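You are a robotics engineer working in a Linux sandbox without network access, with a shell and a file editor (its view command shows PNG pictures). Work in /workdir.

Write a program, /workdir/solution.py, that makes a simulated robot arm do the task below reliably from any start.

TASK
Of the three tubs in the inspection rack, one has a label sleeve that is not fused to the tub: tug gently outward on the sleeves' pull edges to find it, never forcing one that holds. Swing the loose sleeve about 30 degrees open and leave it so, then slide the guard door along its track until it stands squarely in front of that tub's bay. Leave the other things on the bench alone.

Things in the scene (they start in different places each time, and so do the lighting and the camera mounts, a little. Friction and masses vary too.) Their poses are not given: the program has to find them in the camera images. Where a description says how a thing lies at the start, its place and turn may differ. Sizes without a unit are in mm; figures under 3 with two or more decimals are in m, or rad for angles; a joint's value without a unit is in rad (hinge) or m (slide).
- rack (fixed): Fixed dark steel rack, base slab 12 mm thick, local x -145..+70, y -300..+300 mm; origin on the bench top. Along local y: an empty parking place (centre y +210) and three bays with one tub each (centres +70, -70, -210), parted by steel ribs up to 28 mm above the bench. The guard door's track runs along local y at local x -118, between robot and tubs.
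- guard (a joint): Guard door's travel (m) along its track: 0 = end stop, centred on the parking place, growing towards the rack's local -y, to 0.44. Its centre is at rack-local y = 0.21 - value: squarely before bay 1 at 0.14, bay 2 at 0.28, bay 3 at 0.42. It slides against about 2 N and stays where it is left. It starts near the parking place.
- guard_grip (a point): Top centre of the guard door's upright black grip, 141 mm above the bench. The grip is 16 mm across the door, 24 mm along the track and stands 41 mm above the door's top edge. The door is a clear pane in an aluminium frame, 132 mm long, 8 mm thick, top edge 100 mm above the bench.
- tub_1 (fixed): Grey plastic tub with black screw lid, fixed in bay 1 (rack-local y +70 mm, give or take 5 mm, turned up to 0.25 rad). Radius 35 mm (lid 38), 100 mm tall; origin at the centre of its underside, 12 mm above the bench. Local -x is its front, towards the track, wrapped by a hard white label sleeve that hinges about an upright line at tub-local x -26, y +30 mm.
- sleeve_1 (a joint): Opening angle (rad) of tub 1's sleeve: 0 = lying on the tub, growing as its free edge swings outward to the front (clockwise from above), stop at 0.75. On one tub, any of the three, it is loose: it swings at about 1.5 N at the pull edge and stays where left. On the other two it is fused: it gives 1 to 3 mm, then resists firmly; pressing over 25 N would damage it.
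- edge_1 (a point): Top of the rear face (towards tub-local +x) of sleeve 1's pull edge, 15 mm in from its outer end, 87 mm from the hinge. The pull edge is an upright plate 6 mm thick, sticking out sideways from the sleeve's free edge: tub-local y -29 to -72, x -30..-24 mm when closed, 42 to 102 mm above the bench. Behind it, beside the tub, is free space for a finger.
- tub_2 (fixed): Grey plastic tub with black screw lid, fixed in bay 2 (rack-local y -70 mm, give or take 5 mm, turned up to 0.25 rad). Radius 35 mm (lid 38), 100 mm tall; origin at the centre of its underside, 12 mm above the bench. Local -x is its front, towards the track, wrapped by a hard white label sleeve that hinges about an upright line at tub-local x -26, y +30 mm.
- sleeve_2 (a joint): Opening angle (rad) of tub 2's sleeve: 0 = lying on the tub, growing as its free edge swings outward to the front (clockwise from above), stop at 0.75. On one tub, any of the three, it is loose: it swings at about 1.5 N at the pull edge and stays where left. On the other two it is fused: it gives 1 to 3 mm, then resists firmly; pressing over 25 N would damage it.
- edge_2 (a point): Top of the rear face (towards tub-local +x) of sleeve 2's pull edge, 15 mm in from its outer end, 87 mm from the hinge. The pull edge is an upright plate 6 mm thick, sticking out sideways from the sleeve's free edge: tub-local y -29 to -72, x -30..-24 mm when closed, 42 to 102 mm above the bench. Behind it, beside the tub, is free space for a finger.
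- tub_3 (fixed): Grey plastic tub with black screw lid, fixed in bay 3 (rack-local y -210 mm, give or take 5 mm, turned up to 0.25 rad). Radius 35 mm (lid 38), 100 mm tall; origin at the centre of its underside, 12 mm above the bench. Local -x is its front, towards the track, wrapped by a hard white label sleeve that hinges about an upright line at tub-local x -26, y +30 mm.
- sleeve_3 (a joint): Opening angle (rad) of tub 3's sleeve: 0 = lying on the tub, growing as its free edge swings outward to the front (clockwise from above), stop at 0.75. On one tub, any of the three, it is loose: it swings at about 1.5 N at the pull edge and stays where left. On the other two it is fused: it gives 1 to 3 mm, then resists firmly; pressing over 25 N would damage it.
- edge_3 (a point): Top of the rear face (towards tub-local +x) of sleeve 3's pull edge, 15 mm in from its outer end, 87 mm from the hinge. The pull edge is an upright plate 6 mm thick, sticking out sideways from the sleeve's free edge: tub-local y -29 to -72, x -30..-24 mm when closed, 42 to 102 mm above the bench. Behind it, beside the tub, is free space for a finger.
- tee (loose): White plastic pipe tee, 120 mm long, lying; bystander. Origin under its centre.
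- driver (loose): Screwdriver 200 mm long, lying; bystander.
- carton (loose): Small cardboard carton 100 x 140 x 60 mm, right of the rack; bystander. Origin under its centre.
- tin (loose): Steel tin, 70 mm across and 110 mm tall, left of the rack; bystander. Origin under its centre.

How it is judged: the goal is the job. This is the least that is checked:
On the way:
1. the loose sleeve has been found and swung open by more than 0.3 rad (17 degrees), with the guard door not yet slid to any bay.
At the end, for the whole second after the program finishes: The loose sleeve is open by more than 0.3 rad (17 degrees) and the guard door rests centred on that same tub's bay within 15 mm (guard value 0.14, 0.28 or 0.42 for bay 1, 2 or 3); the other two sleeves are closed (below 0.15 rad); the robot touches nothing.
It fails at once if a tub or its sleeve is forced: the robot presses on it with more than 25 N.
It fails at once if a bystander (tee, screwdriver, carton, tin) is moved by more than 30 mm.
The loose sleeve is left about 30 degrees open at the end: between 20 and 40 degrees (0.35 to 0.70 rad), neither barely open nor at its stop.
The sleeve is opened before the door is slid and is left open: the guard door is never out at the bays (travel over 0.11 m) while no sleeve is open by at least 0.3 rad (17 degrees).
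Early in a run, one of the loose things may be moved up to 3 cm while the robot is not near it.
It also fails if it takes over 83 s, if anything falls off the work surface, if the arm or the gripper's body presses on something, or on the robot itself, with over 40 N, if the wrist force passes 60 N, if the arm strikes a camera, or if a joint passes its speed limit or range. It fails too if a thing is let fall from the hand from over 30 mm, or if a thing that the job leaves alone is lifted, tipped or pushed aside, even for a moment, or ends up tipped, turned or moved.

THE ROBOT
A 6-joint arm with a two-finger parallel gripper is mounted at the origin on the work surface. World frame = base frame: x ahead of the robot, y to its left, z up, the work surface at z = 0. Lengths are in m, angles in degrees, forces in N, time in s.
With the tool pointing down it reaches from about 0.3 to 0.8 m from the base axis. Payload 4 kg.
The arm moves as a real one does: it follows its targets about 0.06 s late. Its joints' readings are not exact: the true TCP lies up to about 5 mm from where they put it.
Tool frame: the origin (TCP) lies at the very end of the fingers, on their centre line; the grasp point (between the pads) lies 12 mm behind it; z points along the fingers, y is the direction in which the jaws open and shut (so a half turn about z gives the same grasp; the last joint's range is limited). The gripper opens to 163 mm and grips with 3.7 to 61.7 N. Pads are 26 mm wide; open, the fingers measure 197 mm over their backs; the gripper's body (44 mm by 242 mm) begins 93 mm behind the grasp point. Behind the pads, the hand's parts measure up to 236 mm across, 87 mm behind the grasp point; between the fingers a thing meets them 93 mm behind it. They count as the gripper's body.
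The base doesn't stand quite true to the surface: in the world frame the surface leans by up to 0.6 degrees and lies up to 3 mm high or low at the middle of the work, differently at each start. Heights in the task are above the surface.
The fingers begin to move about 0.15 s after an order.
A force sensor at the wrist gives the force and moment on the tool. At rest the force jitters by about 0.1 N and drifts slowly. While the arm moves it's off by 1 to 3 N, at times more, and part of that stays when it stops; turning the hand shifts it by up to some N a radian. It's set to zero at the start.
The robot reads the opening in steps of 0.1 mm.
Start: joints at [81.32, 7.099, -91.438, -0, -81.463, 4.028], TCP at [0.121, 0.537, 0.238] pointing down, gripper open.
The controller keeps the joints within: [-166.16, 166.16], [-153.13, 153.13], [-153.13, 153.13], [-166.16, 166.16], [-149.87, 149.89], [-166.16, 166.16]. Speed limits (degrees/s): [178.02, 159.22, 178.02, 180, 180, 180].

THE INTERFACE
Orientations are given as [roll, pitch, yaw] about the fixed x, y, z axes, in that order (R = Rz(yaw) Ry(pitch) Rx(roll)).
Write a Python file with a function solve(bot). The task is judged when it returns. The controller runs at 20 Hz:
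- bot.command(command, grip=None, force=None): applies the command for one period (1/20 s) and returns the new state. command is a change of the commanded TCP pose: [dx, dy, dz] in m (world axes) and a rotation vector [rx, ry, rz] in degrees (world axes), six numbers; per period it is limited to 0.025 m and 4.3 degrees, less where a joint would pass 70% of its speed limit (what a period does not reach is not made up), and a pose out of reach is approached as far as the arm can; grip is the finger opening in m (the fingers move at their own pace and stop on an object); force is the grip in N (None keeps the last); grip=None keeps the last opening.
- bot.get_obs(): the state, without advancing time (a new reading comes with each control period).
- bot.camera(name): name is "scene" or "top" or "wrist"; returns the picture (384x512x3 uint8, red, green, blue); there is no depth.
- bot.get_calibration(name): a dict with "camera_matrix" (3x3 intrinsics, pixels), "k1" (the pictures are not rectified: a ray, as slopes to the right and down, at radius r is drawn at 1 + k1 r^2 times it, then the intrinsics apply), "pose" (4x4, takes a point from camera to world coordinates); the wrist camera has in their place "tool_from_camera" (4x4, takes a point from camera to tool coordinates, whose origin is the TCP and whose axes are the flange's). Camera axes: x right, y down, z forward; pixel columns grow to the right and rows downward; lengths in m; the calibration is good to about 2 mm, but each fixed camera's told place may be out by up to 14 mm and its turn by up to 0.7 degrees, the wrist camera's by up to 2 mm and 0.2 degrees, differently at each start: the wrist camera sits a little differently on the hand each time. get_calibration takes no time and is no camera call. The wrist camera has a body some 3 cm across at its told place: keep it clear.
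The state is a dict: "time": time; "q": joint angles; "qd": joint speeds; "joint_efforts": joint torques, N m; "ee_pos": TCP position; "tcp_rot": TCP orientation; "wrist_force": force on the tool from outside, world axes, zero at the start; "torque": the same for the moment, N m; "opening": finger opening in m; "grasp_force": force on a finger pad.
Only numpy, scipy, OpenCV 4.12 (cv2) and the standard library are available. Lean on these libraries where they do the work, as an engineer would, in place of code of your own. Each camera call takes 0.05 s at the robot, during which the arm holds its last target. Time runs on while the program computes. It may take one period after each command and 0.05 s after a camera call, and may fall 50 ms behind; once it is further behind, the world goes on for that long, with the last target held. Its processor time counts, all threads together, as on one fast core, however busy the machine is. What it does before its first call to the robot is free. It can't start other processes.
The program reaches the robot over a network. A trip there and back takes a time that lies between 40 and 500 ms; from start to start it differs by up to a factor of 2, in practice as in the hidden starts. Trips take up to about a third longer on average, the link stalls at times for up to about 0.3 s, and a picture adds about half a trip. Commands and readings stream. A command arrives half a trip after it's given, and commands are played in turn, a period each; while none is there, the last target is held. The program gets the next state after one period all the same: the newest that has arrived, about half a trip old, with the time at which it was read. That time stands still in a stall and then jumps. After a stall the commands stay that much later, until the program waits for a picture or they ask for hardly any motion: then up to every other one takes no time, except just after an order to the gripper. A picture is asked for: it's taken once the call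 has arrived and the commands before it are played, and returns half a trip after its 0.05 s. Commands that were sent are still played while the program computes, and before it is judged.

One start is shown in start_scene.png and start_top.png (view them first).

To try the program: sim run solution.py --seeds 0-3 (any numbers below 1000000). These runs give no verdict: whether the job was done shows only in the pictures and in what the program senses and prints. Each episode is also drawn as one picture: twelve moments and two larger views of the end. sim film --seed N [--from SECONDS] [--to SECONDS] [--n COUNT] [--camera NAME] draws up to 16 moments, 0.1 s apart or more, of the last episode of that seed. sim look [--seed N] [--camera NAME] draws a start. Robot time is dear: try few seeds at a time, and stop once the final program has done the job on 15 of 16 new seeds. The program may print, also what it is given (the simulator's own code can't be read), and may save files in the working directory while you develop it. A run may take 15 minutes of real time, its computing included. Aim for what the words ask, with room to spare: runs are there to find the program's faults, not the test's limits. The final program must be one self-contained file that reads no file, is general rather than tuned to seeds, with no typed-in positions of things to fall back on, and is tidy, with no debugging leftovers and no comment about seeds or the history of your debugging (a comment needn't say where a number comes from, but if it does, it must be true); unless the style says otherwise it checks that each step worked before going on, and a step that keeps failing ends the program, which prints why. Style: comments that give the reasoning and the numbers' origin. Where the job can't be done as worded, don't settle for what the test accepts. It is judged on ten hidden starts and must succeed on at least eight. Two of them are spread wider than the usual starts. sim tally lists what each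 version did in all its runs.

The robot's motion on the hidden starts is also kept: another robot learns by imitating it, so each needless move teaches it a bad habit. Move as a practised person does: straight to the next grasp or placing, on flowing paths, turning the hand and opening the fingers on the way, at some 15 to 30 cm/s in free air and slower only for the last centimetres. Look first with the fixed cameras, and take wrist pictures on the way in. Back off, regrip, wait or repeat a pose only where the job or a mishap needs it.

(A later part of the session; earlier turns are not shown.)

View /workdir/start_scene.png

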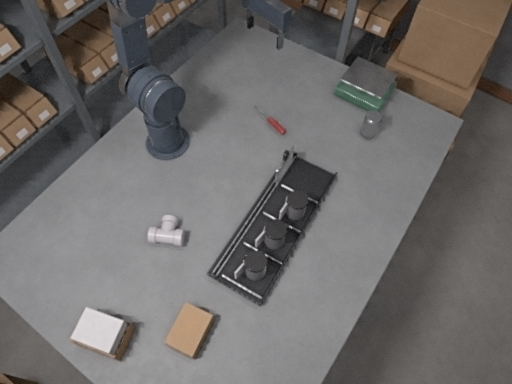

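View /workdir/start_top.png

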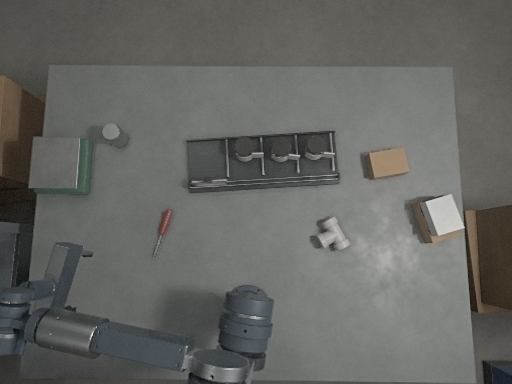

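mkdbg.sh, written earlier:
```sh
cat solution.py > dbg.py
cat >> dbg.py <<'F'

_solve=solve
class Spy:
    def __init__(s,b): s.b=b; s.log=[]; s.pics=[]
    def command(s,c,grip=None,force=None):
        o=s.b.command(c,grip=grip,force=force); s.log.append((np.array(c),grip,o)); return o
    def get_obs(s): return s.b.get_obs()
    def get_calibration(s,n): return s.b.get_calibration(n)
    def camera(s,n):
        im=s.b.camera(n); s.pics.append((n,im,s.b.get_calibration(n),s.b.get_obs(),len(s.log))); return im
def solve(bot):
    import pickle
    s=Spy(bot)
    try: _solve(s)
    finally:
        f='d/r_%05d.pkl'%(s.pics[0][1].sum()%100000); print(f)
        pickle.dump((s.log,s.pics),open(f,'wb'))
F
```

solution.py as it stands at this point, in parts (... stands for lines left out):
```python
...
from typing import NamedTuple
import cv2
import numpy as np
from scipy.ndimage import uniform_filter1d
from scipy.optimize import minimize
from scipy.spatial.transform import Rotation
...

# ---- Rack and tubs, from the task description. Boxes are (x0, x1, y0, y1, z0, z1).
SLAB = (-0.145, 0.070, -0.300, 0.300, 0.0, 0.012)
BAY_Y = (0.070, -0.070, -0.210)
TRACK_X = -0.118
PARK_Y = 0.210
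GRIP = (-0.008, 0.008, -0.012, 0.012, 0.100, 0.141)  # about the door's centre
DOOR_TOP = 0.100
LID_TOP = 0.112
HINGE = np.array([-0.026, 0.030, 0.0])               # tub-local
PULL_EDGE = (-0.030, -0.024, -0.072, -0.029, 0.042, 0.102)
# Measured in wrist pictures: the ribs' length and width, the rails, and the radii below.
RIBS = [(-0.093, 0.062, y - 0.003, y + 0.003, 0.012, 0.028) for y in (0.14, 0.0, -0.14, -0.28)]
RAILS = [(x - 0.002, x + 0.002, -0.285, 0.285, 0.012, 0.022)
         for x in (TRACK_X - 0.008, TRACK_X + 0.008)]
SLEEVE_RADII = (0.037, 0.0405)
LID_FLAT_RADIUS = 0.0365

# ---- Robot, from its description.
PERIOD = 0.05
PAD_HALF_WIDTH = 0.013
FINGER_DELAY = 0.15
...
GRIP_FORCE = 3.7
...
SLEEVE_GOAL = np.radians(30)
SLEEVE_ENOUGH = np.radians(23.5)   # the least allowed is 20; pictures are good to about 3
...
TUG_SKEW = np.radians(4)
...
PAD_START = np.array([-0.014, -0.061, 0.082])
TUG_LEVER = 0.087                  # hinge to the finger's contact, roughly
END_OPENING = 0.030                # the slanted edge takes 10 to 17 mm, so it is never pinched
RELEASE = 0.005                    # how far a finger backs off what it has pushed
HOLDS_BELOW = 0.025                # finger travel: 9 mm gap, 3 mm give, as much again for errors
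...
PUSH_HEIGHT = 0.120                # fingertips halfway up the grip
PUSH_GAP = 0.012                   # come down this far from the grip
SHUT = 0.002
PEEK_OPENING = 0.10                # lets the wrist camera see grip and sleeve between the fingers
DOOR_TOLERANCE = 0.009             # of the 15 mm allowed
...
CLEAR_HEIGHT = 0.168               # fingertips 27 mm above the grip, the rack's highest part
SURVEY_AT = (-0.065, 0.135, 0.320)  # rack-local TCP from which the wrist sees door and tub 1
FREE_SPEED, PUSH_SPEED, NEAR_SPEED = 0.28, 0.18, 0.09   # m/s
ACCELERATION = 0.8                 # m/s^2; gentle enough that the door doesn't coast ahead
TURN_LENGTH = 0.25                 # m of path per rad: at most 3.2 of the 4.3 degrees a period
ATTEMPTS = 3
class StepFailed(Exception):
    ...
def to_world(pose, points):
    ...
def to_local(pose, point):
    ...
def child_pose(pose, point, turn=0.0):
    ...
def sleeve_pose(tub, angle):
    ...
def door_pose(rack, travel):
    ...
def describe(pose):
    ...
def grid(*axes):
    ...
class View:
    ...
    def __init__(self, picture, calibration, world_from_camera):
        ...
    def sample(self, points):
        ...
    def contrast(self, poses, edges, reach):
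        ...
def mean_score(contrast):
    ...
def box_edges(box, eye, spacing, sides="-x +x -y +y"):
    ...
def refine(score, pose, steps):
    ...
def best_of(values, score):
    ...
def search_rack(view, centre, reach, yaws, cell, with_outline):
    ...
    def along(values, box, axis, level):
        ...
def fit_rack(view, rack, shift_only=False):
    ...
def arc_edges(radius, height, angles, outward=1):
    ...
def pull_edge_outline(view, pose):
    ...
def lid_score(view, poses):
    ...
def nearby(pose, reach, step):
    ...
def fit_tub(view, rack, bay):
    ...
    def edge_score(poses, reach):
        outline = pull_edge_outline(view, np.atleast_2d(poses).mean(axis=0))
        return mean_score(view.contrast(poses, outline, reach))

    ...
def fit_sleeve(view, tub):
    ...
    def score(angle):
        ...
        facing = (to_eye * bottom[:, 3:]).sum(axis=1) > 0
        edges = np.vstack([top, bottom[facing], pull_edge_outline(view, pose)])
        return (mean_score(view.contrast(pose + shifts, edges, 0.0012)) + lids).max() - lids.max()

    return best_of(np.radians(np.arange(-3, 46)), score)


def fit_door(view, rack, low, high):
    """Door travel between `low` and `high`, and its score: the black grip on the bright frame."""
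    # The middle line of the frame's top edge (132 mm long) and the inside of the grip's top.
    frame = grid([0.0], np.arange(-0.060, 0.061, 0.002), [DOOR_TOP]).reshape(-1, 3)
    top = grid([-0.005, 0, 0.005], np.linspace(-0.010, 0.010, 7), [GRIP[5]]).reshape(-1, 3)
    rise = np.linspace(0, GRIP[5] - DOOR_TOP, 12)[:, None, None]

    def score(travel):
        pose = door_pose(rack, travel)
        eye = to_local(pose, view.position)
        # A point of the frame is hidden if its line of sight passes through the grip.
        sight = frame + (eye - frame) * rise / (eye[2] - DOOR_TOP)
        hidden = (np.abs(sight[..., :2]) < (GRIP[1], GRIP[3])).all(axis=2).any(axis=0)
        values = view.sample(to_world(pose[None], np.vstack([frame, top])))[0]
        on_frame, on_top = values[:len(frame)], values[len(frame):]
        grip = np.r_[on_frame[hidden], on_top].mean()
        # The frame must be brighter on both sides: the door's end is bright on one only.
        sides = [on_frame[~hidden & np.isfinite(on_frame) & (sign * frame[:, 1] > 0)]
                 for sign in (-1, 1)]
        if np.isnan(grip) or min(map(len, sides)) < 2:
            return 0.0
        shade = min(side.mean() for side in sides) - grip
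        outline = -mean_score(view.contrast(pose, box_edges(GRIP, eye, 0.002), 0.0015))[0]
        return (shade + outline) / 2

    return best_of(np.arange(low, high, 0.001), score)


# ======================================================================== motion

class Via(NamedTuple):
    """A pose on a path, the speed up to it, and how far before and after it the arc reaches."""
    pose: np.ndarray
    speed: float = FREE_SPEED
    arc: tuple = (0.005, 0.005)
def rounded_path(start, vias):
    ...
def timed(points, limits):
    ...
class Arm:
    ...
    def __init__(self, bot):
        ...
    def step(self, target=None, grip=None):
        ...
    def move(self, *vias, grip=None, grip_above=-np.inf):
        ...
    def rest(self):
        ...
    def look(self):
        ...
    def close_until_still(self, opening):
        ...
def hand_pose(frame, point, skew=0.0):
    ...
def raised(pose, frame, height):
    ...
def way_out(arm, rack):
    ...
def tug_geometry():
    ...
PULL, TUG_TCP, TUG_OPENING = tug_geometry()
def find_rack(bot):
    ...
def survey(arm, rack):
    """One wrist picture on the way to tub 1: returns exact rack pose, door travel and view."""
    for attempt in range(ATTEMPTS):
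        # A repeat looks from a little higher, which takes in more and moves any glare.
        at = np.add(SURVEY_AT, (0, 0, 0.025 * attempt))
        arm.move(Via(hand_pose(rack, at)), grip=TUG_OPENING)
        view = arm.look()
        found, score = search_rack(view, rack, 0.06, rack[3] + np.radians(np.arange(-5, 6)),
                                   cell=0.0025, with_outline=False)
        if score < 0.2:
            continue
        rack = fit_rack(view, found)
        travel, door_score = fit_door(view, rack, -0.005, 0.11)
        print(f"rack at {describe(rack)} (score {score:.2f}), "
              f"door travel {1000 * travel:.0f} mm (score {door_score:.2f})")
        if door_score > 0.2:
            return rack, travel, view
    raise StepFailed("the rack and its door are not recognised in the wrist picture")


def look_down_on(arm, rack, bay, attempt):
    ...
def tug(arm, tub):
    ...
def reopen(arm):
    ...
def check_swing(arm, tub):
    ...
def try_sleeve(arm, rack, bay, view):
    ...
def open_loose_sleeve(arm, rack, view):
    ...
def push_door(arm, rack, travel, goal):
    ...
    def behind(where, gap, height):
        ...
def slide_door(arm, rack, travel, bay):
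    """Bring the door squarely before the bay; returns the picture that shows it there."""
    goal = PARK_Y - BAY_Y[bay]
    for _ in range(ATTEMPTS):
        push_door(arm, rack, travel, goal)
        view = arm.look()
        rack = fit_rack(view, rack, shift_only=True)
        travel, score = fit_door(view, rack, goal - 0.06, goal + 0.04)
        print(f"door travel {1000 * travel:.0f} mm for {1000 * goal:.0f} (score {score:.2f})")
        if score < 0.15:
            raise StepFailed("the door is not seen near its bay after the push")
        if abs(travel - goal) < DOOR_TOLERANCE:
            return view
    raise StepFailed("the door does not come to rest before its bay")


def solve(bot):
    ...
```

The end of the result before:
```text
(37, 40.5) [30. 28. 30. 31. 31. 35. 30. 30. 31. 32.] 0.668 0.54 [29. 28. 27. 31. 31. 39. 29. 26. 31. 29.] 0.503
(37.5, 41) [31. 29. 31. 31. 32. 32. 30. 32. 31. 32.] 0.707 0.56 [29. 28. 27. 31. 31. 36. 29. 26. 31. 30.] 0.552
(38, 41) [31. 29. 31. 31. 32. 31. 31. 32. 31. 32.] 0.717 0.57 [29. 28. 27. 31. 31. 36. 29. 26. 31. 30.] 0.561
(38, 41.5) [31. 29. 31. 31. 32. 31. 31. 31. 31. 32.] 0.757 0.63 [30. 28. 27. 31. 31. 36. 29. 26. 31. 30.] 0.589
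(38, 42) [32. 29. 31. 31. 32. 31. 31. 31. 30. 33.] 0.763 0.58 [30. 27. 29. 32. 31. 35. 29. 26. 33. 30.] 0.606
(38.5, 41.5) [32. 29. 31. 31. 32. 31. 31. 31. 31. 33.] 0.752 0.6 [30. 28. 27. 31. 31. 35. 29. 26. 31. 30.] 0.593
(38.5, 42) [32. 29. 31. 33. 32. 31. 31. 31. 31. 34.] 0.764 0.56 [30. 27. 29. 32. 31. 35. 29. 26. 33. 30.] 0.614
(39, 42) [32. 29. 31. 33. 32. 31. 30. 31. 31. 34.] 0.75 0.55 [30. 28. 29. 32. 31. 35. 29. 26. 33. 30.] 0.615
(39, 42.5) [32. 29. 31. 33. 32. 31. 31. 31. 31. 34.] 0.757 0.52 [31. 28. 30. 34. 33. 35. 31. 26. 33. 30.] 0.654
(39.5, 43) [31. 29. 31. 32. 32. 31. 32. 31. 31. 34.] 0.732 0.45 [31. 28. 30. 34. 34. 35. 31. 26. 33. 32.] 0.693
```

```bash
cd /workdir; sed -i 's/SLEEVE_RADII = (0.037, 0.0405)/SLEEVE_RADII = (0.038, 0.042)/' solution.py; cp solution.py fault.py; cat >> fault.py <<'E'
TUG_TCP = TUG_TCP - 0.016*PULL
_pd=push_door; _n=[0]
def push_door(arm,rack,travel,goal):
    _n[0]+=1; _pd(arm,rack,travel,goal+(0.016 if _n[0]==1 else 0))
E
sim run fault.py --seeds 200; sim run solution.py --seeds 205;  sim run solution.py --seeds 300-307
```

```text
seed 200: ran (13.23 s, 0.28 s of it while the program computed)
  peaks (forces smoothed over 0.04 s; joint_speed as a share of its limit): {'wrist_N': 4.56, 'joint_speed': 0.29}
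  printed:
    rack at (586, 132, -0) mm, 25.0 degrees (score 0.53), door travel 17 mm (score 0.71)
    tub 1 at (557, 197, -0) mm, 21.8 degrees (score 0.69)
      the finger went 53 mm
      it is 22 degrees open (score 0.79)
      it is 29 degrees open (score 0.85)
    door travel 153 mm for 140 (score 0.75)
    door travel 139 mm for 140 (score 0.71)
    finished: door before bay 1, sleeve 31 degrees open
seed 200 drawn, picture: /workdir/pics/film_29_200.png
1 run
seed 205: ran (19.87 s, 0.28 s of it while the program computed)
  peaks (forces smoothed over 0.04 s; joint_speed as a share of its limit): {'wrist_N': 10.08, 'joint_speed': 0.26}
  printed:
    rack at (576, -60, -1) mm, -4.2 degrees (score 0.52), door travel 0 mm (score 0.62)
    tub 1 at (579, 6, -1) mm, -14.1 degrees (score 0.86)
      the finger went 11 mm
      it holds
    tub 2 at (569, -123, -1) mm, 0.3 degrees (score 0.89)
      the finger went 12 mm
      it holds
    tub 3 at (562, -264, -1) mm, 7.4 degrees (score 0.73)
      the finger went 53 mm
      it is 30 degrees open (score 0.62)
    door travel 417 mm for 420 (score 0.62)
    finished: door before bay 3, sleeve 30 degrees open
seed 205 drawn, picture: /workdir/pics/film_30_205.png
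1 run
seed 300: ran (10.4 s, 0.21 s of it while the program computed)
  peaks (forces smoothed over 0.04 s; joint_speed as a share of its limit): {'wrist_N': 4.57, 'joint_speed': 0.21}
  printed:
    rack at (621, 129, -1) mm, 3.1 degrees (score 0.55), door travel 35 mm (score 0.61)
    tub 1 at (621, 202, -1) mm, 8.5 degrees (score 0.83)
      the finger went 53 mm
      it is 28 degrees open (score 0.71)
    door travel 139 mm for 140 (score 0.81)
    finished: door before bay 1, sleeve 27 degrees open
seed 301: ran (18.52 s, 0.21 s of it while the program computed)
  peaks (forces smoothed over 0.04 s; joint_speed as a share of its limit): {'wrist_N': 9.14, 'joint_speed': 0.29}
  printed:
    rack at (604, 41, -6) mm, -1.7 degrees (score 0.57), door travel 29 mm (score 0.27)
    tub 1 at (615, 113, -6) mm, -16.7 degrees (score 0.68)
      the finger went 10 mm
      it holds
    tub 2 at (596, -26, -6) mm, 0.4 degrees (score 0.78)
      the finger went 53 mm
      it is 32 degrees open (score 0.53)
    door travel 267 mm for 280 (score 0.34)
    door travel 267 mm for 280 (score 0.36)
    door travel 267 mm for 280 (score 0.35)
    stopped: the door does not come to rest before its bay
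seed 302: ran (19.92 s, 0.34 s of it while the program computed)
  peaks (forces smoothed over 0.04 s; joint_speed as a share of its limit): {'wrist_N': 10.43, 'joint_speed': 0.24}
  printed:
    rack at (678, 37, -1) mm, -3.4 degrees (score 0.50), door travel 38 mm (score 0.66)
    tub 1 at (679, 105, -1) mm, 2.4 degrees (score 0.80)
      the finger went 12 mm
      it holds
    tub 2 at (678, -27, -1) mm, 9.6 degrees (score 0.81)
      the finger went 11 mm
      it holds
    tub 3 at (662, -175, -1) mm, -9.0 degrees (score 0.66)
      the finger went 53 mm
      it is 30 degrees open (score 0.74)
    door travel 421 mm for 420 (score 0.51)
    finished: door before bay 3, sleeve 27 degrees open
seed 303: ran (15.04 s, 0.26 s of it while the program computed)
  peaks (forces smoothed over 0.04 s; joint_speed as a share of its limit): {'wrist_N': 9.96, 'joint_speed': 0.22}
  printed:
    rack at (562, -56, -4) mm, -20.9 degrees (score 0.53), door travel 24 mm (score 0.62)
    tub 1 at (590, 5, -4) mm, -10.8 degrees (score 0.76)
      the finger went 13 mm
      it holds
    tub 2 at (533, -120, -4) mm, -29.2 degrees (score 0.94)
      the finger went 53 mm
      it is 31 degrees open (score 0.81)
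    door travel 277 mm for 280 (score 0.47)
    finished: door before bay 2, sleeve 28 degrees open
seed 304: ran (11.22 s, 0.23 s of it while the program computed)
  peaks (forces smoothed over 0.04 s; joint_speed as a share of its limit): {'wrist_N': 4.43, 'joint_speed': 0.21}
  printed:
    rack at (669, -29, -4) mm, -2.0 degrees (score 0.52), door travel 10 mm (score 0.62)
    tub 1 at (668, 44, -4) mm, -14.6 degrees (score 0.89)
      the finger went 53 mm
      it is 33 degrees open (score 0.83)
    door travel 138 mm for 140 (score 0.46)
    finished: door before bay 1, sleeve 30 degrees open
seed 305: ran (10.66 s, 0.23 s of it while the program computed)
  peaks (forces smoothed over 0.04 s; joint_speed as a share of its limit): {'wrist_N': 4.42, 'joint_speed': 0.24}
  printed:
    rack at (575, -14, -6) mm, 4.3 degrees (score 0.42), door travel 3 mm (score 0.57)
    tub 1 at (565, 56, -6) mm, 5.5 degrees (score 0.77)
      the finger went 53 mm
      it is 30 degrees open (score 0.68)
    door travel 140 mm for 140 (score 0.62)
    finished: door before bay 1, sleeve 27 degrees open
seed 306: ran (10.13 s, 0.17 s of it while the program computed)
  peaks (forces smoothed over 0.04 s; joint_speed as a share of its limit): {'wrist_N': 4.43, 'joint_speed': 0.22}
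  printed:
    rack at (578, 38, -1) mm, 0.7 degrees (score 0.52), door travel 43 mm (score 0.63)
    tub 1 at (584, 110, -1) mm, -13.1 degrees (score 0.83)
      the finger went 53 mm
      it is 30 degrees open (score 0.74)
    door travel 144 mm for 140 (score 0.58)
    finished: door before bay 1, sleeve 26 degrees open
seed 307: ran (19.61 s, 0.42 s of it while the program computed)
  peaks (forces smoothed over 0.04 s; joint_speed as a share of its limit): {'wrist_N': 9.85, 'joint_speed': 0.25}
  printed:
    rack at (624, 71, -4) mm, 0.2 degrees (score 0.54), door travel 24 mm (score 0.35)
    tub 1 at (625, 136, -4) mm, 7.7 degrees (score 0.98)
      the finger went 14 mm
      it holds
    tub 2 at (620, -4, -4) mm, 12.5 degrees (score 0.95)
      the finger went 14 mm
      it holds
    tub 3 at (622, -143, -4) mm, 13.1 degrees (score 0.42)
      the finger went 53 mm
      it is 28 degrees open (score 0.58)
    door travel 416 mm for 420 (score 0.44)
    finished: door before bay 3, sleeve 28 degrees open
seed 300 drawn, picture: /workdir/pics/film_38_300.png
seed 301 drawn, picture: /workdir/pics/film_38_301.png
seed 302 drawn, picture: /workdir/pics/film_38_302.png
seed 303 drawn, picture: /workdir/pics/film_38_303.png
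seed 304 drawn, picture: /workdir/pics/film_38_304.png
seed 305 drawn, picture: /workdir/pics/film_38_305.png
seed 306 drawn, picture: /workdir/pics/film_38_306.png
seed 307 drawn, picture: /workdir/pics/film_38_307.png
8 run
```

```bash
cd /workdir; sh mkdbg.sh; sim run dbg.py --seeds 301,307 | grep -E 'pkl|door|tub'; python3 - <<'E'
import glob,os,pickle,cv2,numpy as np
fs=sorted(glob.glob('d/r_*'),key=os.path.getmtime)[-2:]; rows=[]
for f in fs:
    log,pics=pickle.load(open(f,'rb')); W=[p[1][...,::-1] for p in pics if p[0]=='wrist']; print(f,len(W))
    rows.append(np.hstack([W[0],W[2],W[-1]]))
cv2.imwrite('d/a.png',cv2.resize(np.vstack(rows),None,fx=1.3,fy=1.3))
E
```

View /workdir/d/a.png

```text
    rack at (604, 41, -6) mm, -1.7 degrees (score 0.57), door travel 29 mm (score 0.27)
    tub 1 at (615, 113, -6) mm, -16.7 degrees (score 0.67)
    tub 2 at (597, -27, -6) mm, 0.3 degrees (score 0.79)
    door travel 267 mm for 280 (score 0.31)
    door travel 267 mm for 280 (score 0.38)
    door travel 267 mm for 280 (score 0.38)
    stopped: the door does not come to rest before its bay
    d/r_69679.pkl
    rack at (624, 71, -4) mm, 0.1 degrees (score 0.54), door travel 24 mm (score 0.36)
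    tub 1 at (625, 136, -4) mm, 7.8 degrees (score 0.98)
    tub 2 at (621, -4, -4) mm, 12.2 degrees (score 0.95)
    tub 3 at (623, -143, -4) mm, 12.7 degrees (score 0.46)
    door travel 419 mm for 420 (score 0.55)
    finished: door before bay 3, sleeve 28 degrees open
    d/r_17696.pkl
d/r_69679.pkl 6
d/r_17696.pkl 5
```

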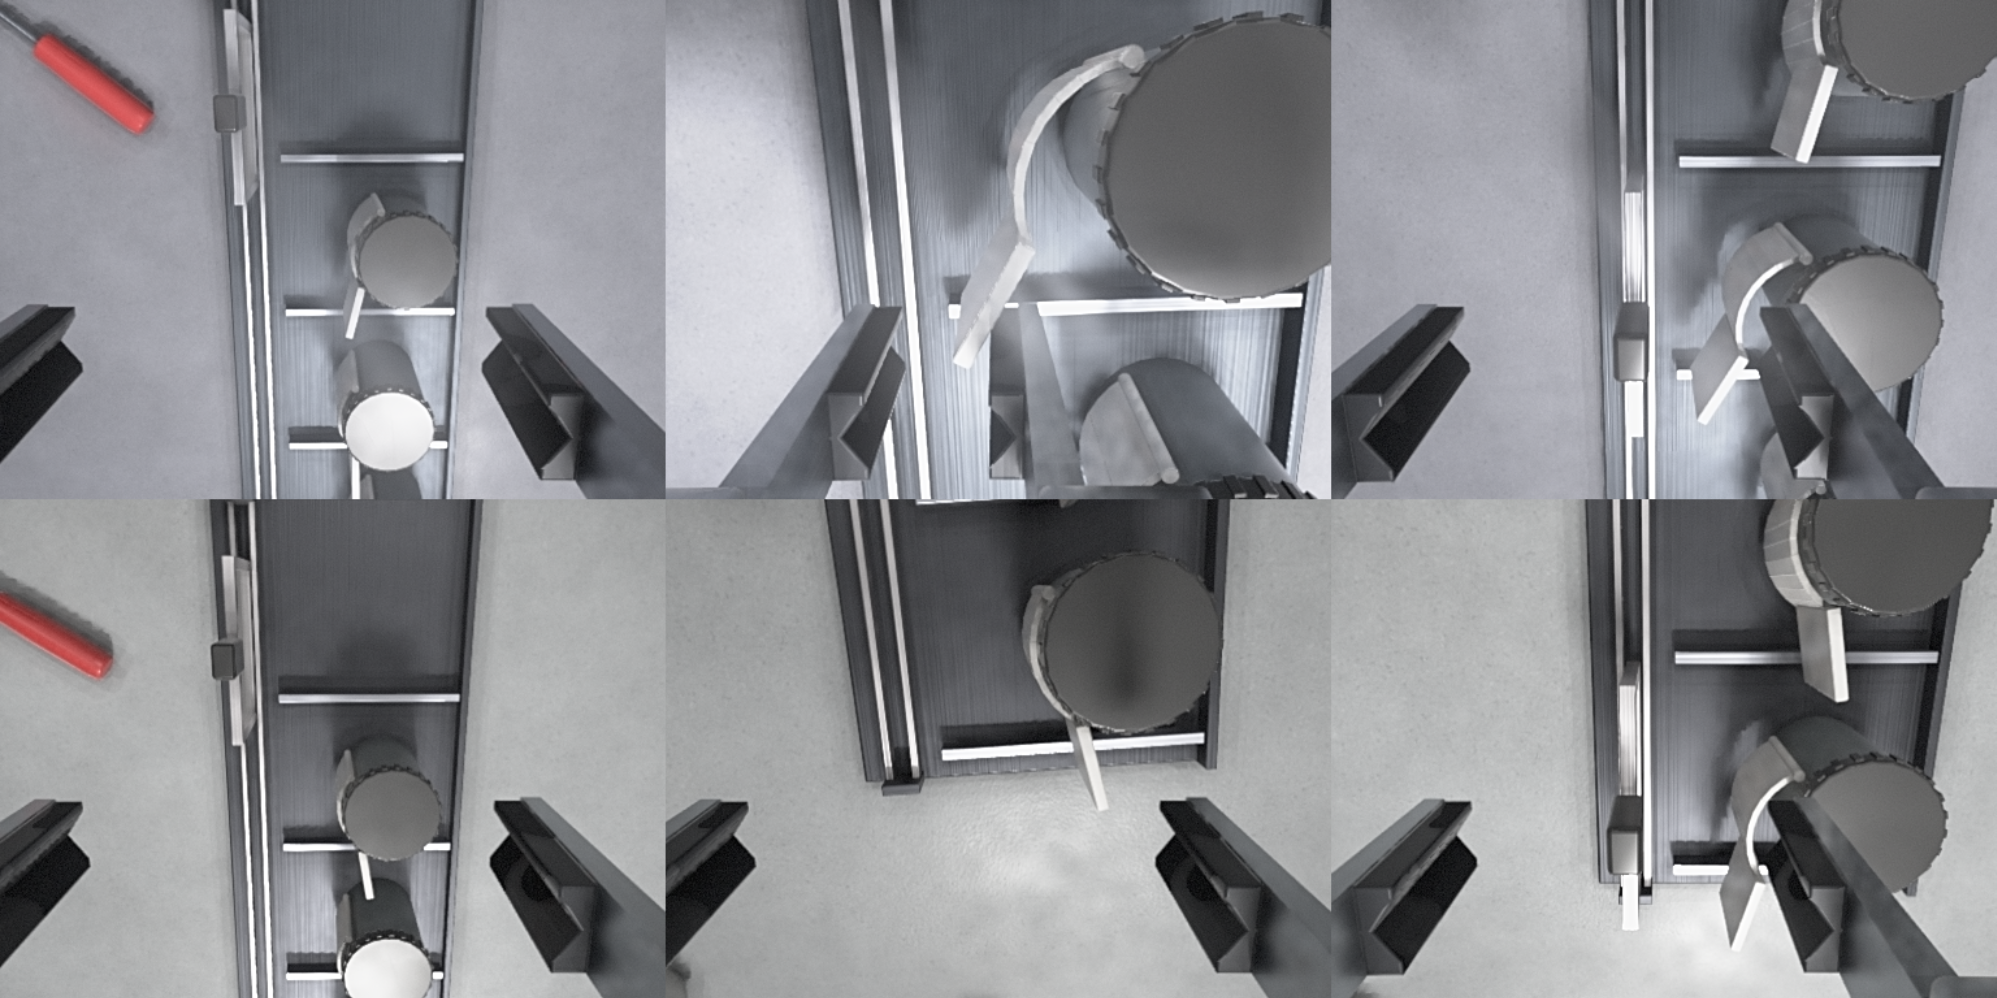

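```bash
cd /workdir; cp solution.py v2.py; cat > edit.py <<'E'
s=open('solution.py').read()
def between(s,a,b,new): 
    i=s.index(a); j=s.index(b,i) if b else len(s); return s[:i]+new+s[j:]
s=between(s,'def fit_door','# ======================================================================== motion','''def fit_door(view, rack, low, high):
    """Door travel between `low` and `high`, and its score.

    The frame's top is a bright strip that the black grip interrupts. Only the steps in
    brightness at the interruption, at the strip's ends and round the grip are used: in
    glare the grip's top can look as light as the frame, but its rim stays dark.
    """
    along = np.arange(-0.050, 0.050, 0.0005)
    strip = grid([0.0], along, [DOOR_TOP]).reshape(-1, 3)
    rise = np.linspace(0, GRIP[5] - DOOR_TOP, 12)[:, None, None]

    def score(travel):
        pose = door_pose(rack, travel)
        eye = to_local(pose, view.position)
        # A point of the strip is hidden if its line of sight passes through the grip.
        sight = strip + (eye - strip) * rise / (eye[2] - DOOR_TOP)
        hidden = along[(np.abs(sight[..., :2]) < (GRIP[1], GRIP[3])).all(axis=2).any(axis=0)]

        def step(y0, y1):
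            ends = box_edges((-0.003, 0.003, y0, y1, DOOR_TOP, DOOR_TOP), eye, 0.002, "-y +y")
            return mean_score(view.contrast(pose, ends, 0.002))[0]

        outline = mean_score(view.contrast(pose, box_edges(GRIP, eye, 0.002), 0.0015))[0]
        return (step(-DOOR_HALF_LENGTH, DOOR_HALF_LENGTH)
                - step(hidden[0], hidden[-1]) - outline) / 3

    return best_of(np.arange(low, high, 0.001), score)


''')
s=s.replace("DOOR_TOP = 0.100","DOOR_HALF_LENGTH, DOOR_TOP = 0.066, 0.100")
s=s.replace('''        return mean_score(view.contrast(poses, outline, reach))
''','''        # Tub 3's edge reaches out over the bench, which may be the lighter: that is no
        # evidence against a pose.
        return mean_score(np.maximum(view.contrast(poses, outline, reach), 0))
''')
open('solution.py','w').write(s)
E
python3 edit.py
cat > m9.py <<'E'
exec(open('m6.py').read().split("for f in")[0])
import v2
for f in sorted(glob.glob('d/r_*')):
    log,pics=pickle.load(open(f,'rb')); W=[p for p in pics if p[0]=='wrist']; V=[View(im,c,tool(o)@c['tool_from_camera']) for n,im,c,o,_ in W]; r=rk(pics[0][1:3],V[0])
    k=[i for i,p in enumerate(W) if p[3]['opening']<.05][0]; g=.14*k; r2=fit_rack(V[-1],r,True)
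    def d(v,r,lo,hi):
        t,s=fit_door(v,r,lo,hi); o=max([fit_door(v,r,a,b)[1] for a,b in ((lo,t-.008),(t+.008,hi)) if b>a]); return np.array([t*1e3,s*100,o*100])
    print(f,'start',d(V[0],r,-.005,.11),round(v2.fit_door(V[0],r,-.005,.11)[0]*1e3),'end',g,d(V[-1],r2,g-.06,g+.04),end=' ')
    for b in range(k):
        t,s=fit_tub(V[b],r,b); t2,s2=v2.fit_tub(V[b],r,b); print(np.r_[(t-t2)[[0,1,3]]*[1e3,1e3,57.3],s*100],end='')
    print()
E
python3 m9.py
```

```text
d/r_00364.pkl start [26.  76.1 36.3] 26 end 0.14 [143.   84.   36.7] [ 0.1 -0.1 -0.1 73.4]
d/r_17696.pkl start [26.  57.8 25.8] 24 end 0.42000000000000004 [420.   72.5  30.4] [ 0.   0.   0.  98.5][ 0.   0.   0.  95.1][ 0.   0.1 -0.2 53. ]
d/r_18612.pkl start [14.  77.7 52.5] 14 end 0.14 [139.   84.   34.8] [ 0.   0.   0.  91.4]
d/r_21656.pkl start [34.  77.  18.8] 34 end 0.14 [140.   72.4  34. ] [ 0.   0.   0.  91.2]
d/r_38538.pkl start [ 8.  74.5 41.1] 8 end 0.42000000000000004 [421.   66.7  18.4] [ 0.   0.   0.  71.1][ 0.   0.1  0.  73.5][ 0.  -0.   0.  70.7]
d/r_39142.pkl start [29.  89.2 31.1] 29 end 0.28 [278.   67.1  23.8] [ 0.   0.   0.  89.4][ 0.   0.   0.  95.5]
d/r_69679.pkl start [29.  60.3 29.8] 29 end 0.28 [281.   60.6  23.5] [-0.  -0.   0.1 67.6][-0.   0.  -0.1 81.2]
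d/r_72055.pkl start [ 0.  65.9 35.1] 0 end 0.42000000000000004 [459.   24.7  20.5] [ 0.1 -0.1 -0.  86.1][ 0.   0.   0.  89.9][ 0.   0.   0.  72.6]
d/r_72074.pkl start [37.  59.1 16.4] 37 end 0.14 [142.   76.1  29. ] [-0.  -0.   0.  61.9]
d/r_75295.pkl start [33.  81.6 16. ] 33 end 0.14 [140.   78.8  32.3] [-0.1  0.   0.  77.7]
d/r_86475.pkl start [ 9.  79.1 51.2] 10 end 0.42000000000000004 [421.   63.3  27.3] [ 0.3  1.2  0.3 77.1][-0.   0.   0.1 80.4][ 0.   0.   0.  91.5]
d/r_91881.pkl start [24.  78.9 33.1] 24 end 0.42000000000000004 [418.   75.2  32.7] [-0.1  0.3  0.1 74.2][ 0.  0.  0. 76.][ 0.   0.   0.  57.9]
```

```bash
cd /workdir; sed -i 's/if door_score > 0.2:/if door_score > 0.35:/; s/if score < 0.15:/if score < 0.35:/' solution.py; awk 'length>100' solution.py; sim run solution.py --seeds 400-407
```

```text
seed 400: ran (11.09 s, 0.39 s of it while the program computed)
  peaks (forces smoothed over 0.04 s; joint_speed as a share of its limit): {'wrist_N': 4.29, 'joint_speed': 0.27}
  printed:
    rack at (666, -8, 1) mm, -18.9 degrees (score 0.44), door travel 27 mm (score 0.62)
    tub 1 at (686, 55, 1) mm, -22.5 degrees (score 0.81)
      the finger went 53 mm
      it is 31 degrees open (score 0.58)
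    door travel 140 mm for 140 (score 0.82)
    finished: door before bay 1, sleeve 28 degrees open
seed 401: ran (18.89 s, 0.29 s of it while the program computed)
  peaks (forces smoothed over 0.04 s; joint_speed as a share of its limit): {'wrist_N': 10.57, 'joint_speed': 0.25}
  printed:
    rack at (512, 112, -2) mm, 8.6 degrees (score 0.50), door travel 37 mm (score 0.66)
    tub 1 at (510, 183, -2) mm, 16.8 degrees (score 0.89)
      the finger went 11 mm
      it holds
    tub 2 at (524, 42, -2) mm, 20.1 degrees (score 0.95)
      the finger went 12 mm
      it holds
    tub 3 at (539, -90, -2) mm, 13.0 degrees (score 0.69)
      the finger went 53 mm
      it is 31 degrees open (score 0.55)
    door travel 419 mm for 420 (score 0.84)
    finished: door before bay 3, sleeve 31 degrees open
seed 402: ran (14.57 s, 0.33 s of it while the program computed)
  peaks (forces smoothed over 0.04 s; joint_speed as a share of its limit): {'wrist_N': 9.91, 'joint_speed': 0.25}
  printed:
    rack at (576, 168, -2) mm, 14.1 degrees (score 0.50), door travel 41 mm (score 0.54)
    tub 1 at (564, 233, -2) mm, 22.0 degrees (score 0.94)
      the finger went 12 mm
      it holds
    tub 2 at (591, 101, -2) mm, 22.1 degrees (score 0.86)
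      the finger went 53 mm
      it is 31 degrees open (score 0.76)
    door travel 280 mm for 280 (score 0.75)
    finished: door before bay 2, sleeve 30 degrees open
seed 403: ran (19.44 s, 0.29 s of it while the program computed)
  peaks (forces smoothed over 0.04 s; joint_speed as a share of its limit): {'wrist_N': 10.16, 'joint_speed': 0.27}
  printed:
    rack at (517, -5, -3) mm, -10.7 degrees (score 0.59), door travel 4 mm (score 0.63)
    tub 1 at (534, 64, -3) mm, -10.2 degrees (score 0.84)
      the finger went 13 mm
      it holds
    tub 2 at (501, -70, -3) mm, -18.6 degrees (score 0.81)
      the finger went 13 mm
      it holds
    tub 3 at (481, -215, -3) mm, -13.7 degrees (score 0.78)
      the finger went 53 mm
      it is 30 degrees open (score 0.64)
    door travel 419 mm for 420 (score 0.65)
    finished: door before bay 3, sleeve 27 degrees open
seed 404: ran (15.44 s, 0.33 s of it while the program computed)
  peaks (forces smoothed over 0.04 s; joint_speed as a share of its limit): {'wrist_N': 9.49, 'joint_speed': 0.23}
  printed:
    rack at (624, -80, -3) mm, -20.9 degrees (score 0.51), door travel 40 mm (score 0.70)
    tub 1 at (647, -15, -3) mm, -22.4 degrees (score 0.72)
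      the finger went 13 mm
      it holds
    tub 2 at (592, -146, -3) mm, -9.8 degrees (score 0.81)
      the finger went 53 mm
      it is 30 degrees open (score 0.66)
    door travel 279 mm for 280 (score 0.80)
    finished: door before bay 2, sleeve 29 degrees open
seed 405: ran (20.07 s, 0.27 s of it while the program computed)
  peaks (forces smoothed over 0.04 s; joint_speed as a share of its limit): {'wrist_N': 10.69, 'joint_speed': 0.25}
  printed:
    rack at (578, -123, -1) mm, -15.6 degrees (score 0.58), door travel 22 mm (score 0.65)
    tub 1 at (597, -56, -1) mm, -12.8 degrees (score 0.87)
      the finger went 13 mm
      it holds
    tub 2 at (552, -193, -1) mm, -3.9 degrees (score 0.84)
      the finger went 12 mm
      it holds
    tub 3 at (525, -326, -1) mm, -1.6 degrees (score 0.64)
      the finger went 53 mm
      it is 29 degrees open (score 0.48)
    door travel 419 mm for 420 (score 0.60)
    finished: door before bay 3, sleeve 30 degrees open
seed 406: ran (15.69 s, 0.47 s of it while the program computed)
  peaks (forces smoothed over 0.04 s; joint_speed as a share of its limit): {'wrist_N': 9.65, 'joint_speed': 0.23}
  printed:
    rack at (668, -44, -2) mm, -20.4 degrees (score 0.52), door travel 27 mm (score 0.74)
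    tub 1 at (701, 21, -2) mm, -9.9 degrees (score 0.81)
      the finger went 14 mm
      it holds
    tub 2 at (644, -110, -2) mm, -28.1 degrees (score 0.93)
      the finger went 53 mm
      it is 31 degrees open (score 0.88)
    door travel 279 mm for 280 (score 0.62)
    finished: door before bay 2, sleeve 28 degrees open
seed 407: ran (19.84 s, 0.35 s of it while the program computed)
  peaks (forces smoothed over 0.04 s; joint_speed as a share of its limit): {'wrist_N': 9.64, 'joint_speed': 0.26}
  printed:
    rack at (600, -64, -1) mm, 14.8 degrees (score 0.54), door travel 33 mm (score 0.85)
    tub 1 at (578, -0, -1) mm, 24.3 degrees (score 0.79)
      the finger went 14 mm
      it holds
    tub 2 at (613, -135, -1) mm, 28.5 degrees (score 0.85)
      the finger went 12 mm
      it holds
    tub 3 at (657, -265, -1) mm, 2.3 degrees (score 0.85)
      the finger went 53 mm
      it is 32 degrees open (score 0.83)
    door travel 417 mm for 420 (score 0.61)
    finished: door before bay 3, sleeve 28 degrees open
seed 400 drawn, picture: /workdir/pics/film_48_400.png
seed 401 drawn, picture: /workdir/pics/film_48_401.png
seed 402 drawn, picture: /workdir/pics/film_48_402.png
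seed 403 drawn, picture: /workdir/pics/film_48_403.png
seed 404 drawn, picture: /workdir/pics/film_48_404.png
seed 405 drawn, picture: /workdir/pics/film_48_405.png
seed 406 drawn, picture: /workdir/pics/film_48_406.png
seed 407 drawn, picture: /workdir/pics/film_48_407.png
8 run
```

```bash
cd /workdir; sim run solution.py --seeds 408-415; sim tally | tail -30
```

View /workdir/pics/film_48_407.png

```text
seed 408: ran (14.85 s, 0.32 s of it while the program computed)
  peaks (forces smoothed over 0.04 s; joint_speed as a share of its limit): {'wrist_N': 10.36, 'joint_speed': 0.23}
  printed:
    rack at (533, 3, -3) mm, -21.6 degrees (score 0.58), door travel 29 mm (score 0.82)
    tub 1 at (561, 69, -3) mm, -18.0 degrees (score 0.91)
      the finger went 10 mm
      it holds
    tub 2 at (512, -65, -3) mm, -20.5 degrees (score 0.90)
      the finger went 53 mm
      it is 32 degrees open (score 0.91)
    door travel 280 mm for 280 (score 0.78)
    finished: door before bay 2, sleeve 29 degrees open
seed 409: ran (10.87 s, 0.32 s of it while the program computed)
  peaks (forces smoothed over 0.04 s; joint_speed as a share of its limit): {'wrist_N': 4.31, 'joint_speed': 0.23}
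  printed:
    rack at (608, -22, -2) mm, -6.1 degrees (score 0.55), door travel 17 mm (score 0.86)
    tub 1 at (612, 43, -2) mm, 8.2 degrees (score 0.78)
      the finger went 53 mm
      it is 31 degrees open (score 0.69)
    door travel 141 mm for 140 (score 0.86)
    finished: door before bay 1, sleeve 28 degrees open
seed 410: ran (19.32 s, 0.32 s of it while the program computed)
  peaks (forces smoothed over 0.04 s; joint_speed as a share of its limit): {'wrist_N': 9.78, 'joint_speed': 0.22}
  printed:
    rack at (651, -50, -4) mm, -9.8 degrees (score 0.51), door travel 37 mm (score 0.78)
    tub 1 at (663, 21, -4) mm, -12.4 degrees (score 0.81)
      the finger went 12 mm
      it holds
    tub 2 at (643, -118, -4) mm, -4.7 degrees (score 0.84)
      the finger went 12 mm
      it holds
    tub 3 at (607, -258, -4) mm, -6.4 degrees (score 0.81)
      the finger went 53 mm
      it is 32 degrees open (score 0.72)
    door travel 421 mm for 420 (score 0.70)
    finished: door before bay 3, sleeve 28 degrees open
seed 411: ran (14.52 s, 0.32 s of it while the program computed)
  peaks (forces smoothed over 0.04 s; joint_speed as a share of its limit): {'wrist_N': 10.54, 'joint_speed': 0.25}
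  printed:
    rack at (559, 125, 0) mm, 10.6 degrees (score 0.50), door travel 30 mm (score 0.65)
    tub 1 at (550, 195, 0) mm, 25.7 degrees (score 0.79)
      the finger went 12 mm
      it holds
    tub 2 at (572, 56, 0) mm, 15.3 degrees (score 0.82)
      the finger went 53 mm
      it is 31 degrees open (score 0.86)
    door travel 280 mm for 280 (score 0.71)
    finished: door before bay 2, sleeve 30 degrees open
seed 412: ran (15.14 s, 0.29 s of it while the program computed)
  peaks (forces smoothed over 0.04 s; joint_speed as a share of its limit): {'wrist_N': 9.47, 'joint_speed': 0.27}
  printed:
    rack at (619, 84, -3) mm, 5.3 degrees (score 0.52), door travel 16 mm (score 0.75)
    tub 1 at (615, 158, -3) mm, -8.4 degrees (score 0.74)
      the finger went 9 mm
      it holds
    tub 2 at (629, 13, -3) mm, 10.1 degrees (score 0.88)
      the finger went 53 mm
      it is 32 degrees open (score 0.75)
    door travel 279 mm for 280 (score 0.79)
    finished: door before bay 2, sleeve 29 degrees open
seed 413: ran (10.88 s, 0.31 s of it while the program computed)
  peaks (forces smoothed over 0.04 s; joint_speed as a share of its limit): {'wrist_N': 4.56, 'joint_speed': 0.24}
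  printed:
    rack at (578, -100, -1) mm, 3.6 degrees (score 0.54), door travel 24 mm (score 0.82)
    tub 1 at (579, -28, -1) mm, -3.7 degrees (score 0.84)
      the finger went 53 mm
      it is 32 degrees open (score 0.62)
    door travel 138 mm for 140 (score 0.78)
    finished: door before bay 1, sleeve 38 degrees open
seed 414: ran (19.76 s, 0.33 s of it while the program computed)
  peaks (forces smoothed over 0.04 s; joint_speed as a share of its limit): {'wrist_N': 10.08, 'joint_speed': 0.26}
  printed:
    rack at (627, 9, -0) mm, 18.8 degrees (score 0.56), door travel 10 mm (score 0.64)
    tub 1 at (602, 79, -0) mm, 22.3 degrees (score 0.96)
      the finger went 13 mm
      it holds
    tub 2 at (650, -58, -0) mm, 5.0 degrees (score 0.95)
      the finger went 11 mm
      it holds
    tub 3 at (688, -190, -0) mm, 7.3 degrees (score 0.97)
      the finger went 53 mm
      it is 31 degrees open (score 0.75)
    door travel 419 mm for 420 (score 0.68)
    finished: door before bay 3, sleeve 28 degrees open
seed 415: ran (19.5 s, 0.28 s of it while the program computed)
  peaks (forces smoothed over 0.04 s; joint_speed as a share of its limit): {'wrist_N': 10.79, 'joint_speed': 0.26}
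  printed:
    rack at (568, 108, -2) mm, 16.2 degrees (score 0.59), door travel 15 mm (score 0.76)
    tub 1 at (551, 179, -2) mm, 28.0 degrees (score 0.77)
      the finger went 11 mm
      it holds
    tub 2 at (591, 42, -2) mm, 16.6 degrees (score 0.70)
      the finger went 11 mm
      it holds
    tub 3 at (627, -98, -2) mm, 21.2 degrees (score 0.51)
      the finger went 53 mm
      it is 32 degrees open (score 0.51)
    door travel 418 mm for 420 (score 0.71)
    finished: door before bay 3, sleeve 30 degrees open
seed 408 drawn, picture: /workdir/pics/film_56_408.png
seed 409 drawn, picture: /workdir/pics/film_56_409.png
seed 410 drawn, picture: /workdir/pics/film_56_410.png
seed 411 drawn, picture: /workdir/pics/film_56_411.png
seed 412 drawn, picture: /workdir/pics/film_56_412.png
seed 413 drawn, picture: /workdir/pics/film_56_413.png
seed 414 drawn, picture: /workdir/pics/film_56_414.png
seed 415 drawn, picture: /workdir/pics/film_56_415.png
8 run
version 1, probe0.py: 6 runs, on seeds 0-5; peak wrist force 0 N, highest fall 0 mm, largest shift of a thing to be left alone 0 mm
version 2, probe1.py: 4 runs, on seeds 0-3; peak wrist force 2 N, highest fall 0 mm, largest shift of a thing to be left alone 0 mm
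version 3, dbg.py: 5 runs, on seeds 0-4; peak wrist force 13 N, highest fall 0 mm, largest shift of a thing to be left alone 0 mm
version 4, dbg.py: 4 runs, on seeds 105,108,116,122; peak wrist force 10 N, highest fall 0 mm, largest shift of a thing to be left alone 0 mm
version 5, solution.py: 8 runs, on seeds 200-207; peak wrist force 11 N, highest fall 0 mm, largest shift of a thing to be left alone 0 mm
version 6, dbg.py: 1 runs, on seeds 205; peak wrist force 10 N, highest fall 0 mm, largest shift of a thing to be left alone 0 mm
version 7, fault.py: 1 runs, on seeds 200; peak wrist force 5 N, highest fall 0 mm, largest shift of a thing to be left alone 0 mm
version 8, solution.py: 9 runs, on seeds 205,300-307; peak wrist force 10 N, highest fall 0 mm, largest shift of a thing to be left alone 0 mm
version 9, dbg.py: 2 runs, on seeds 301,307; peak wrist force 10 N, highest fall 0 mm, largest shift of a thing to be left alone 0 mm
version 10, solution.py as it stands: 16 runs, on seeds 400-415; peak wrist force 11 N, highest fall 0 mm, largest shift of a thing to be left alone 0 mm
```

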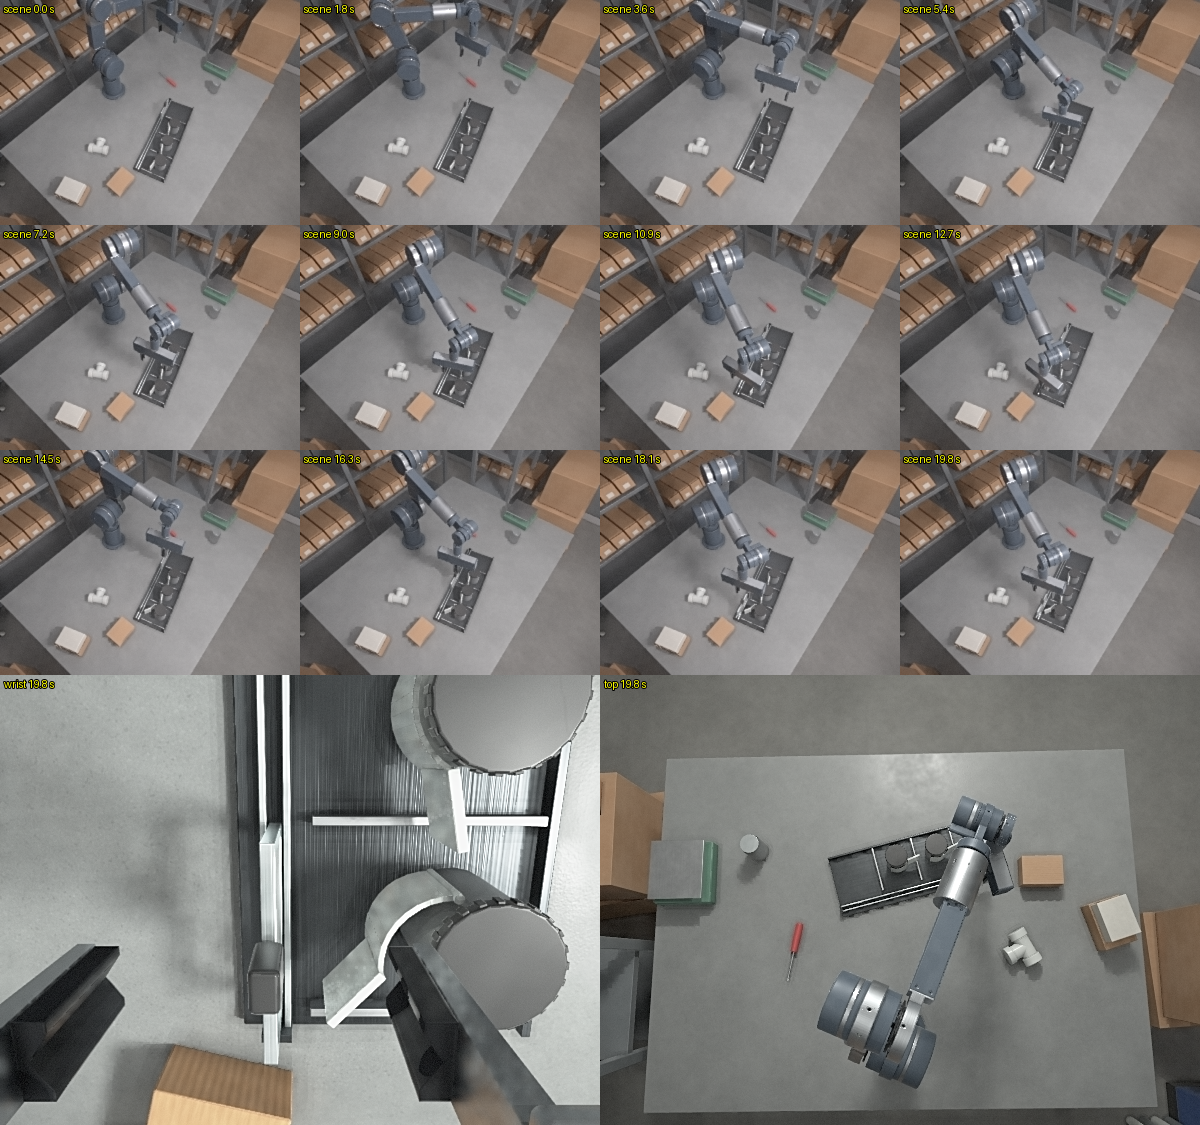

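```bash
cd /workdir; python3 -c "
import cv2,numpy as np,glob
fs=[glob.glob(f'pics/film_*_{s}.png')[0] for s in (413,400,409)]
cv2.imwrite('d/a.png',np.hstack([cv2.resize(cv2.imread(f)[780:1125,230:590],None,fx=1.8,fy=1.8) for f in fs]))"; rm -f dbg.py fault.py v1.py v2.py edit.py m?.py meas.py off.py probe?.py base.py tr.py mkdbg.sh; ls
```

View /workdir/d/a.png

```text
d
pics
solution.py
start_scene.png
start_top.png
```

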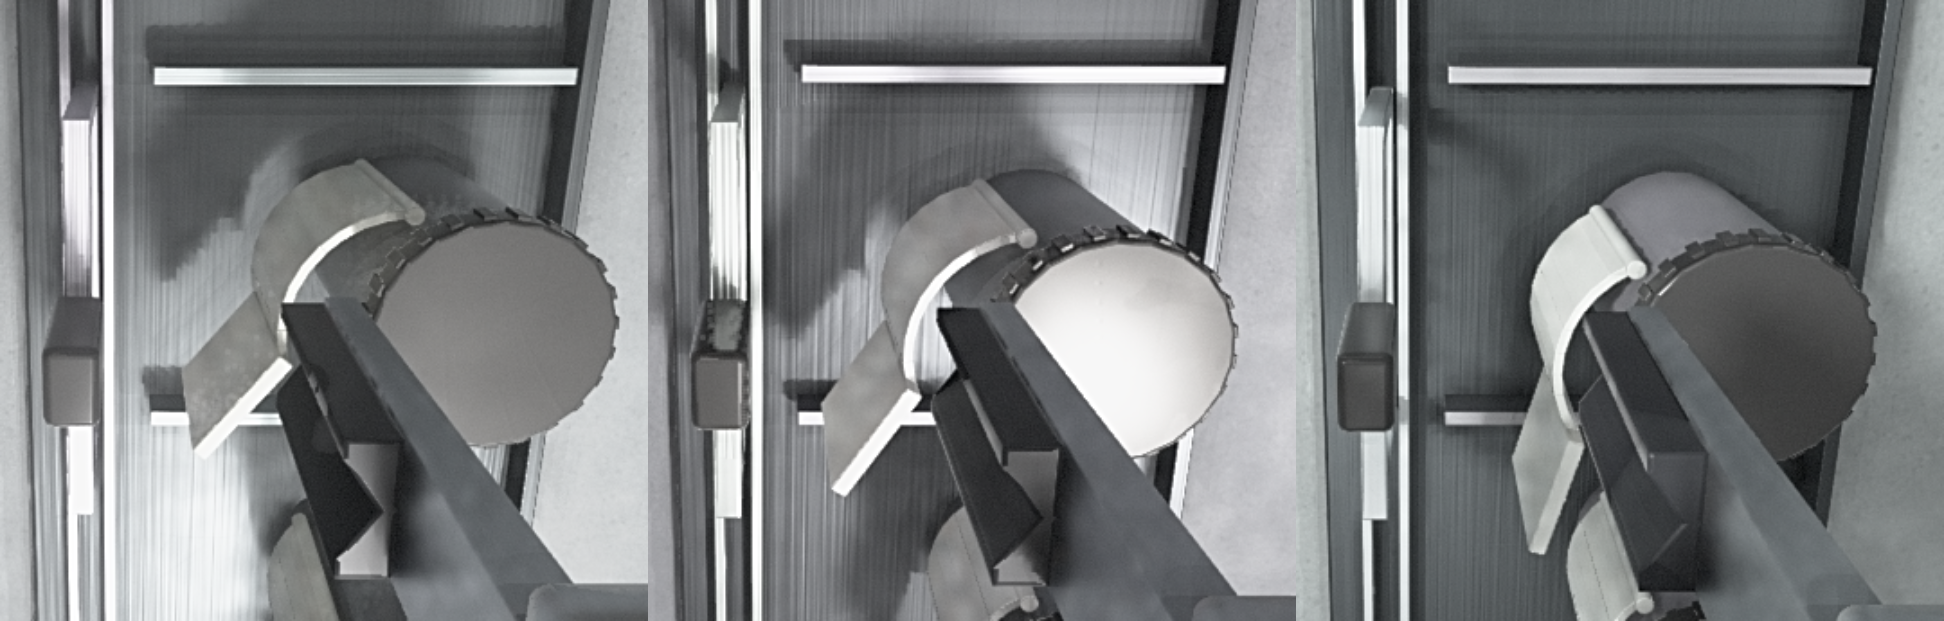

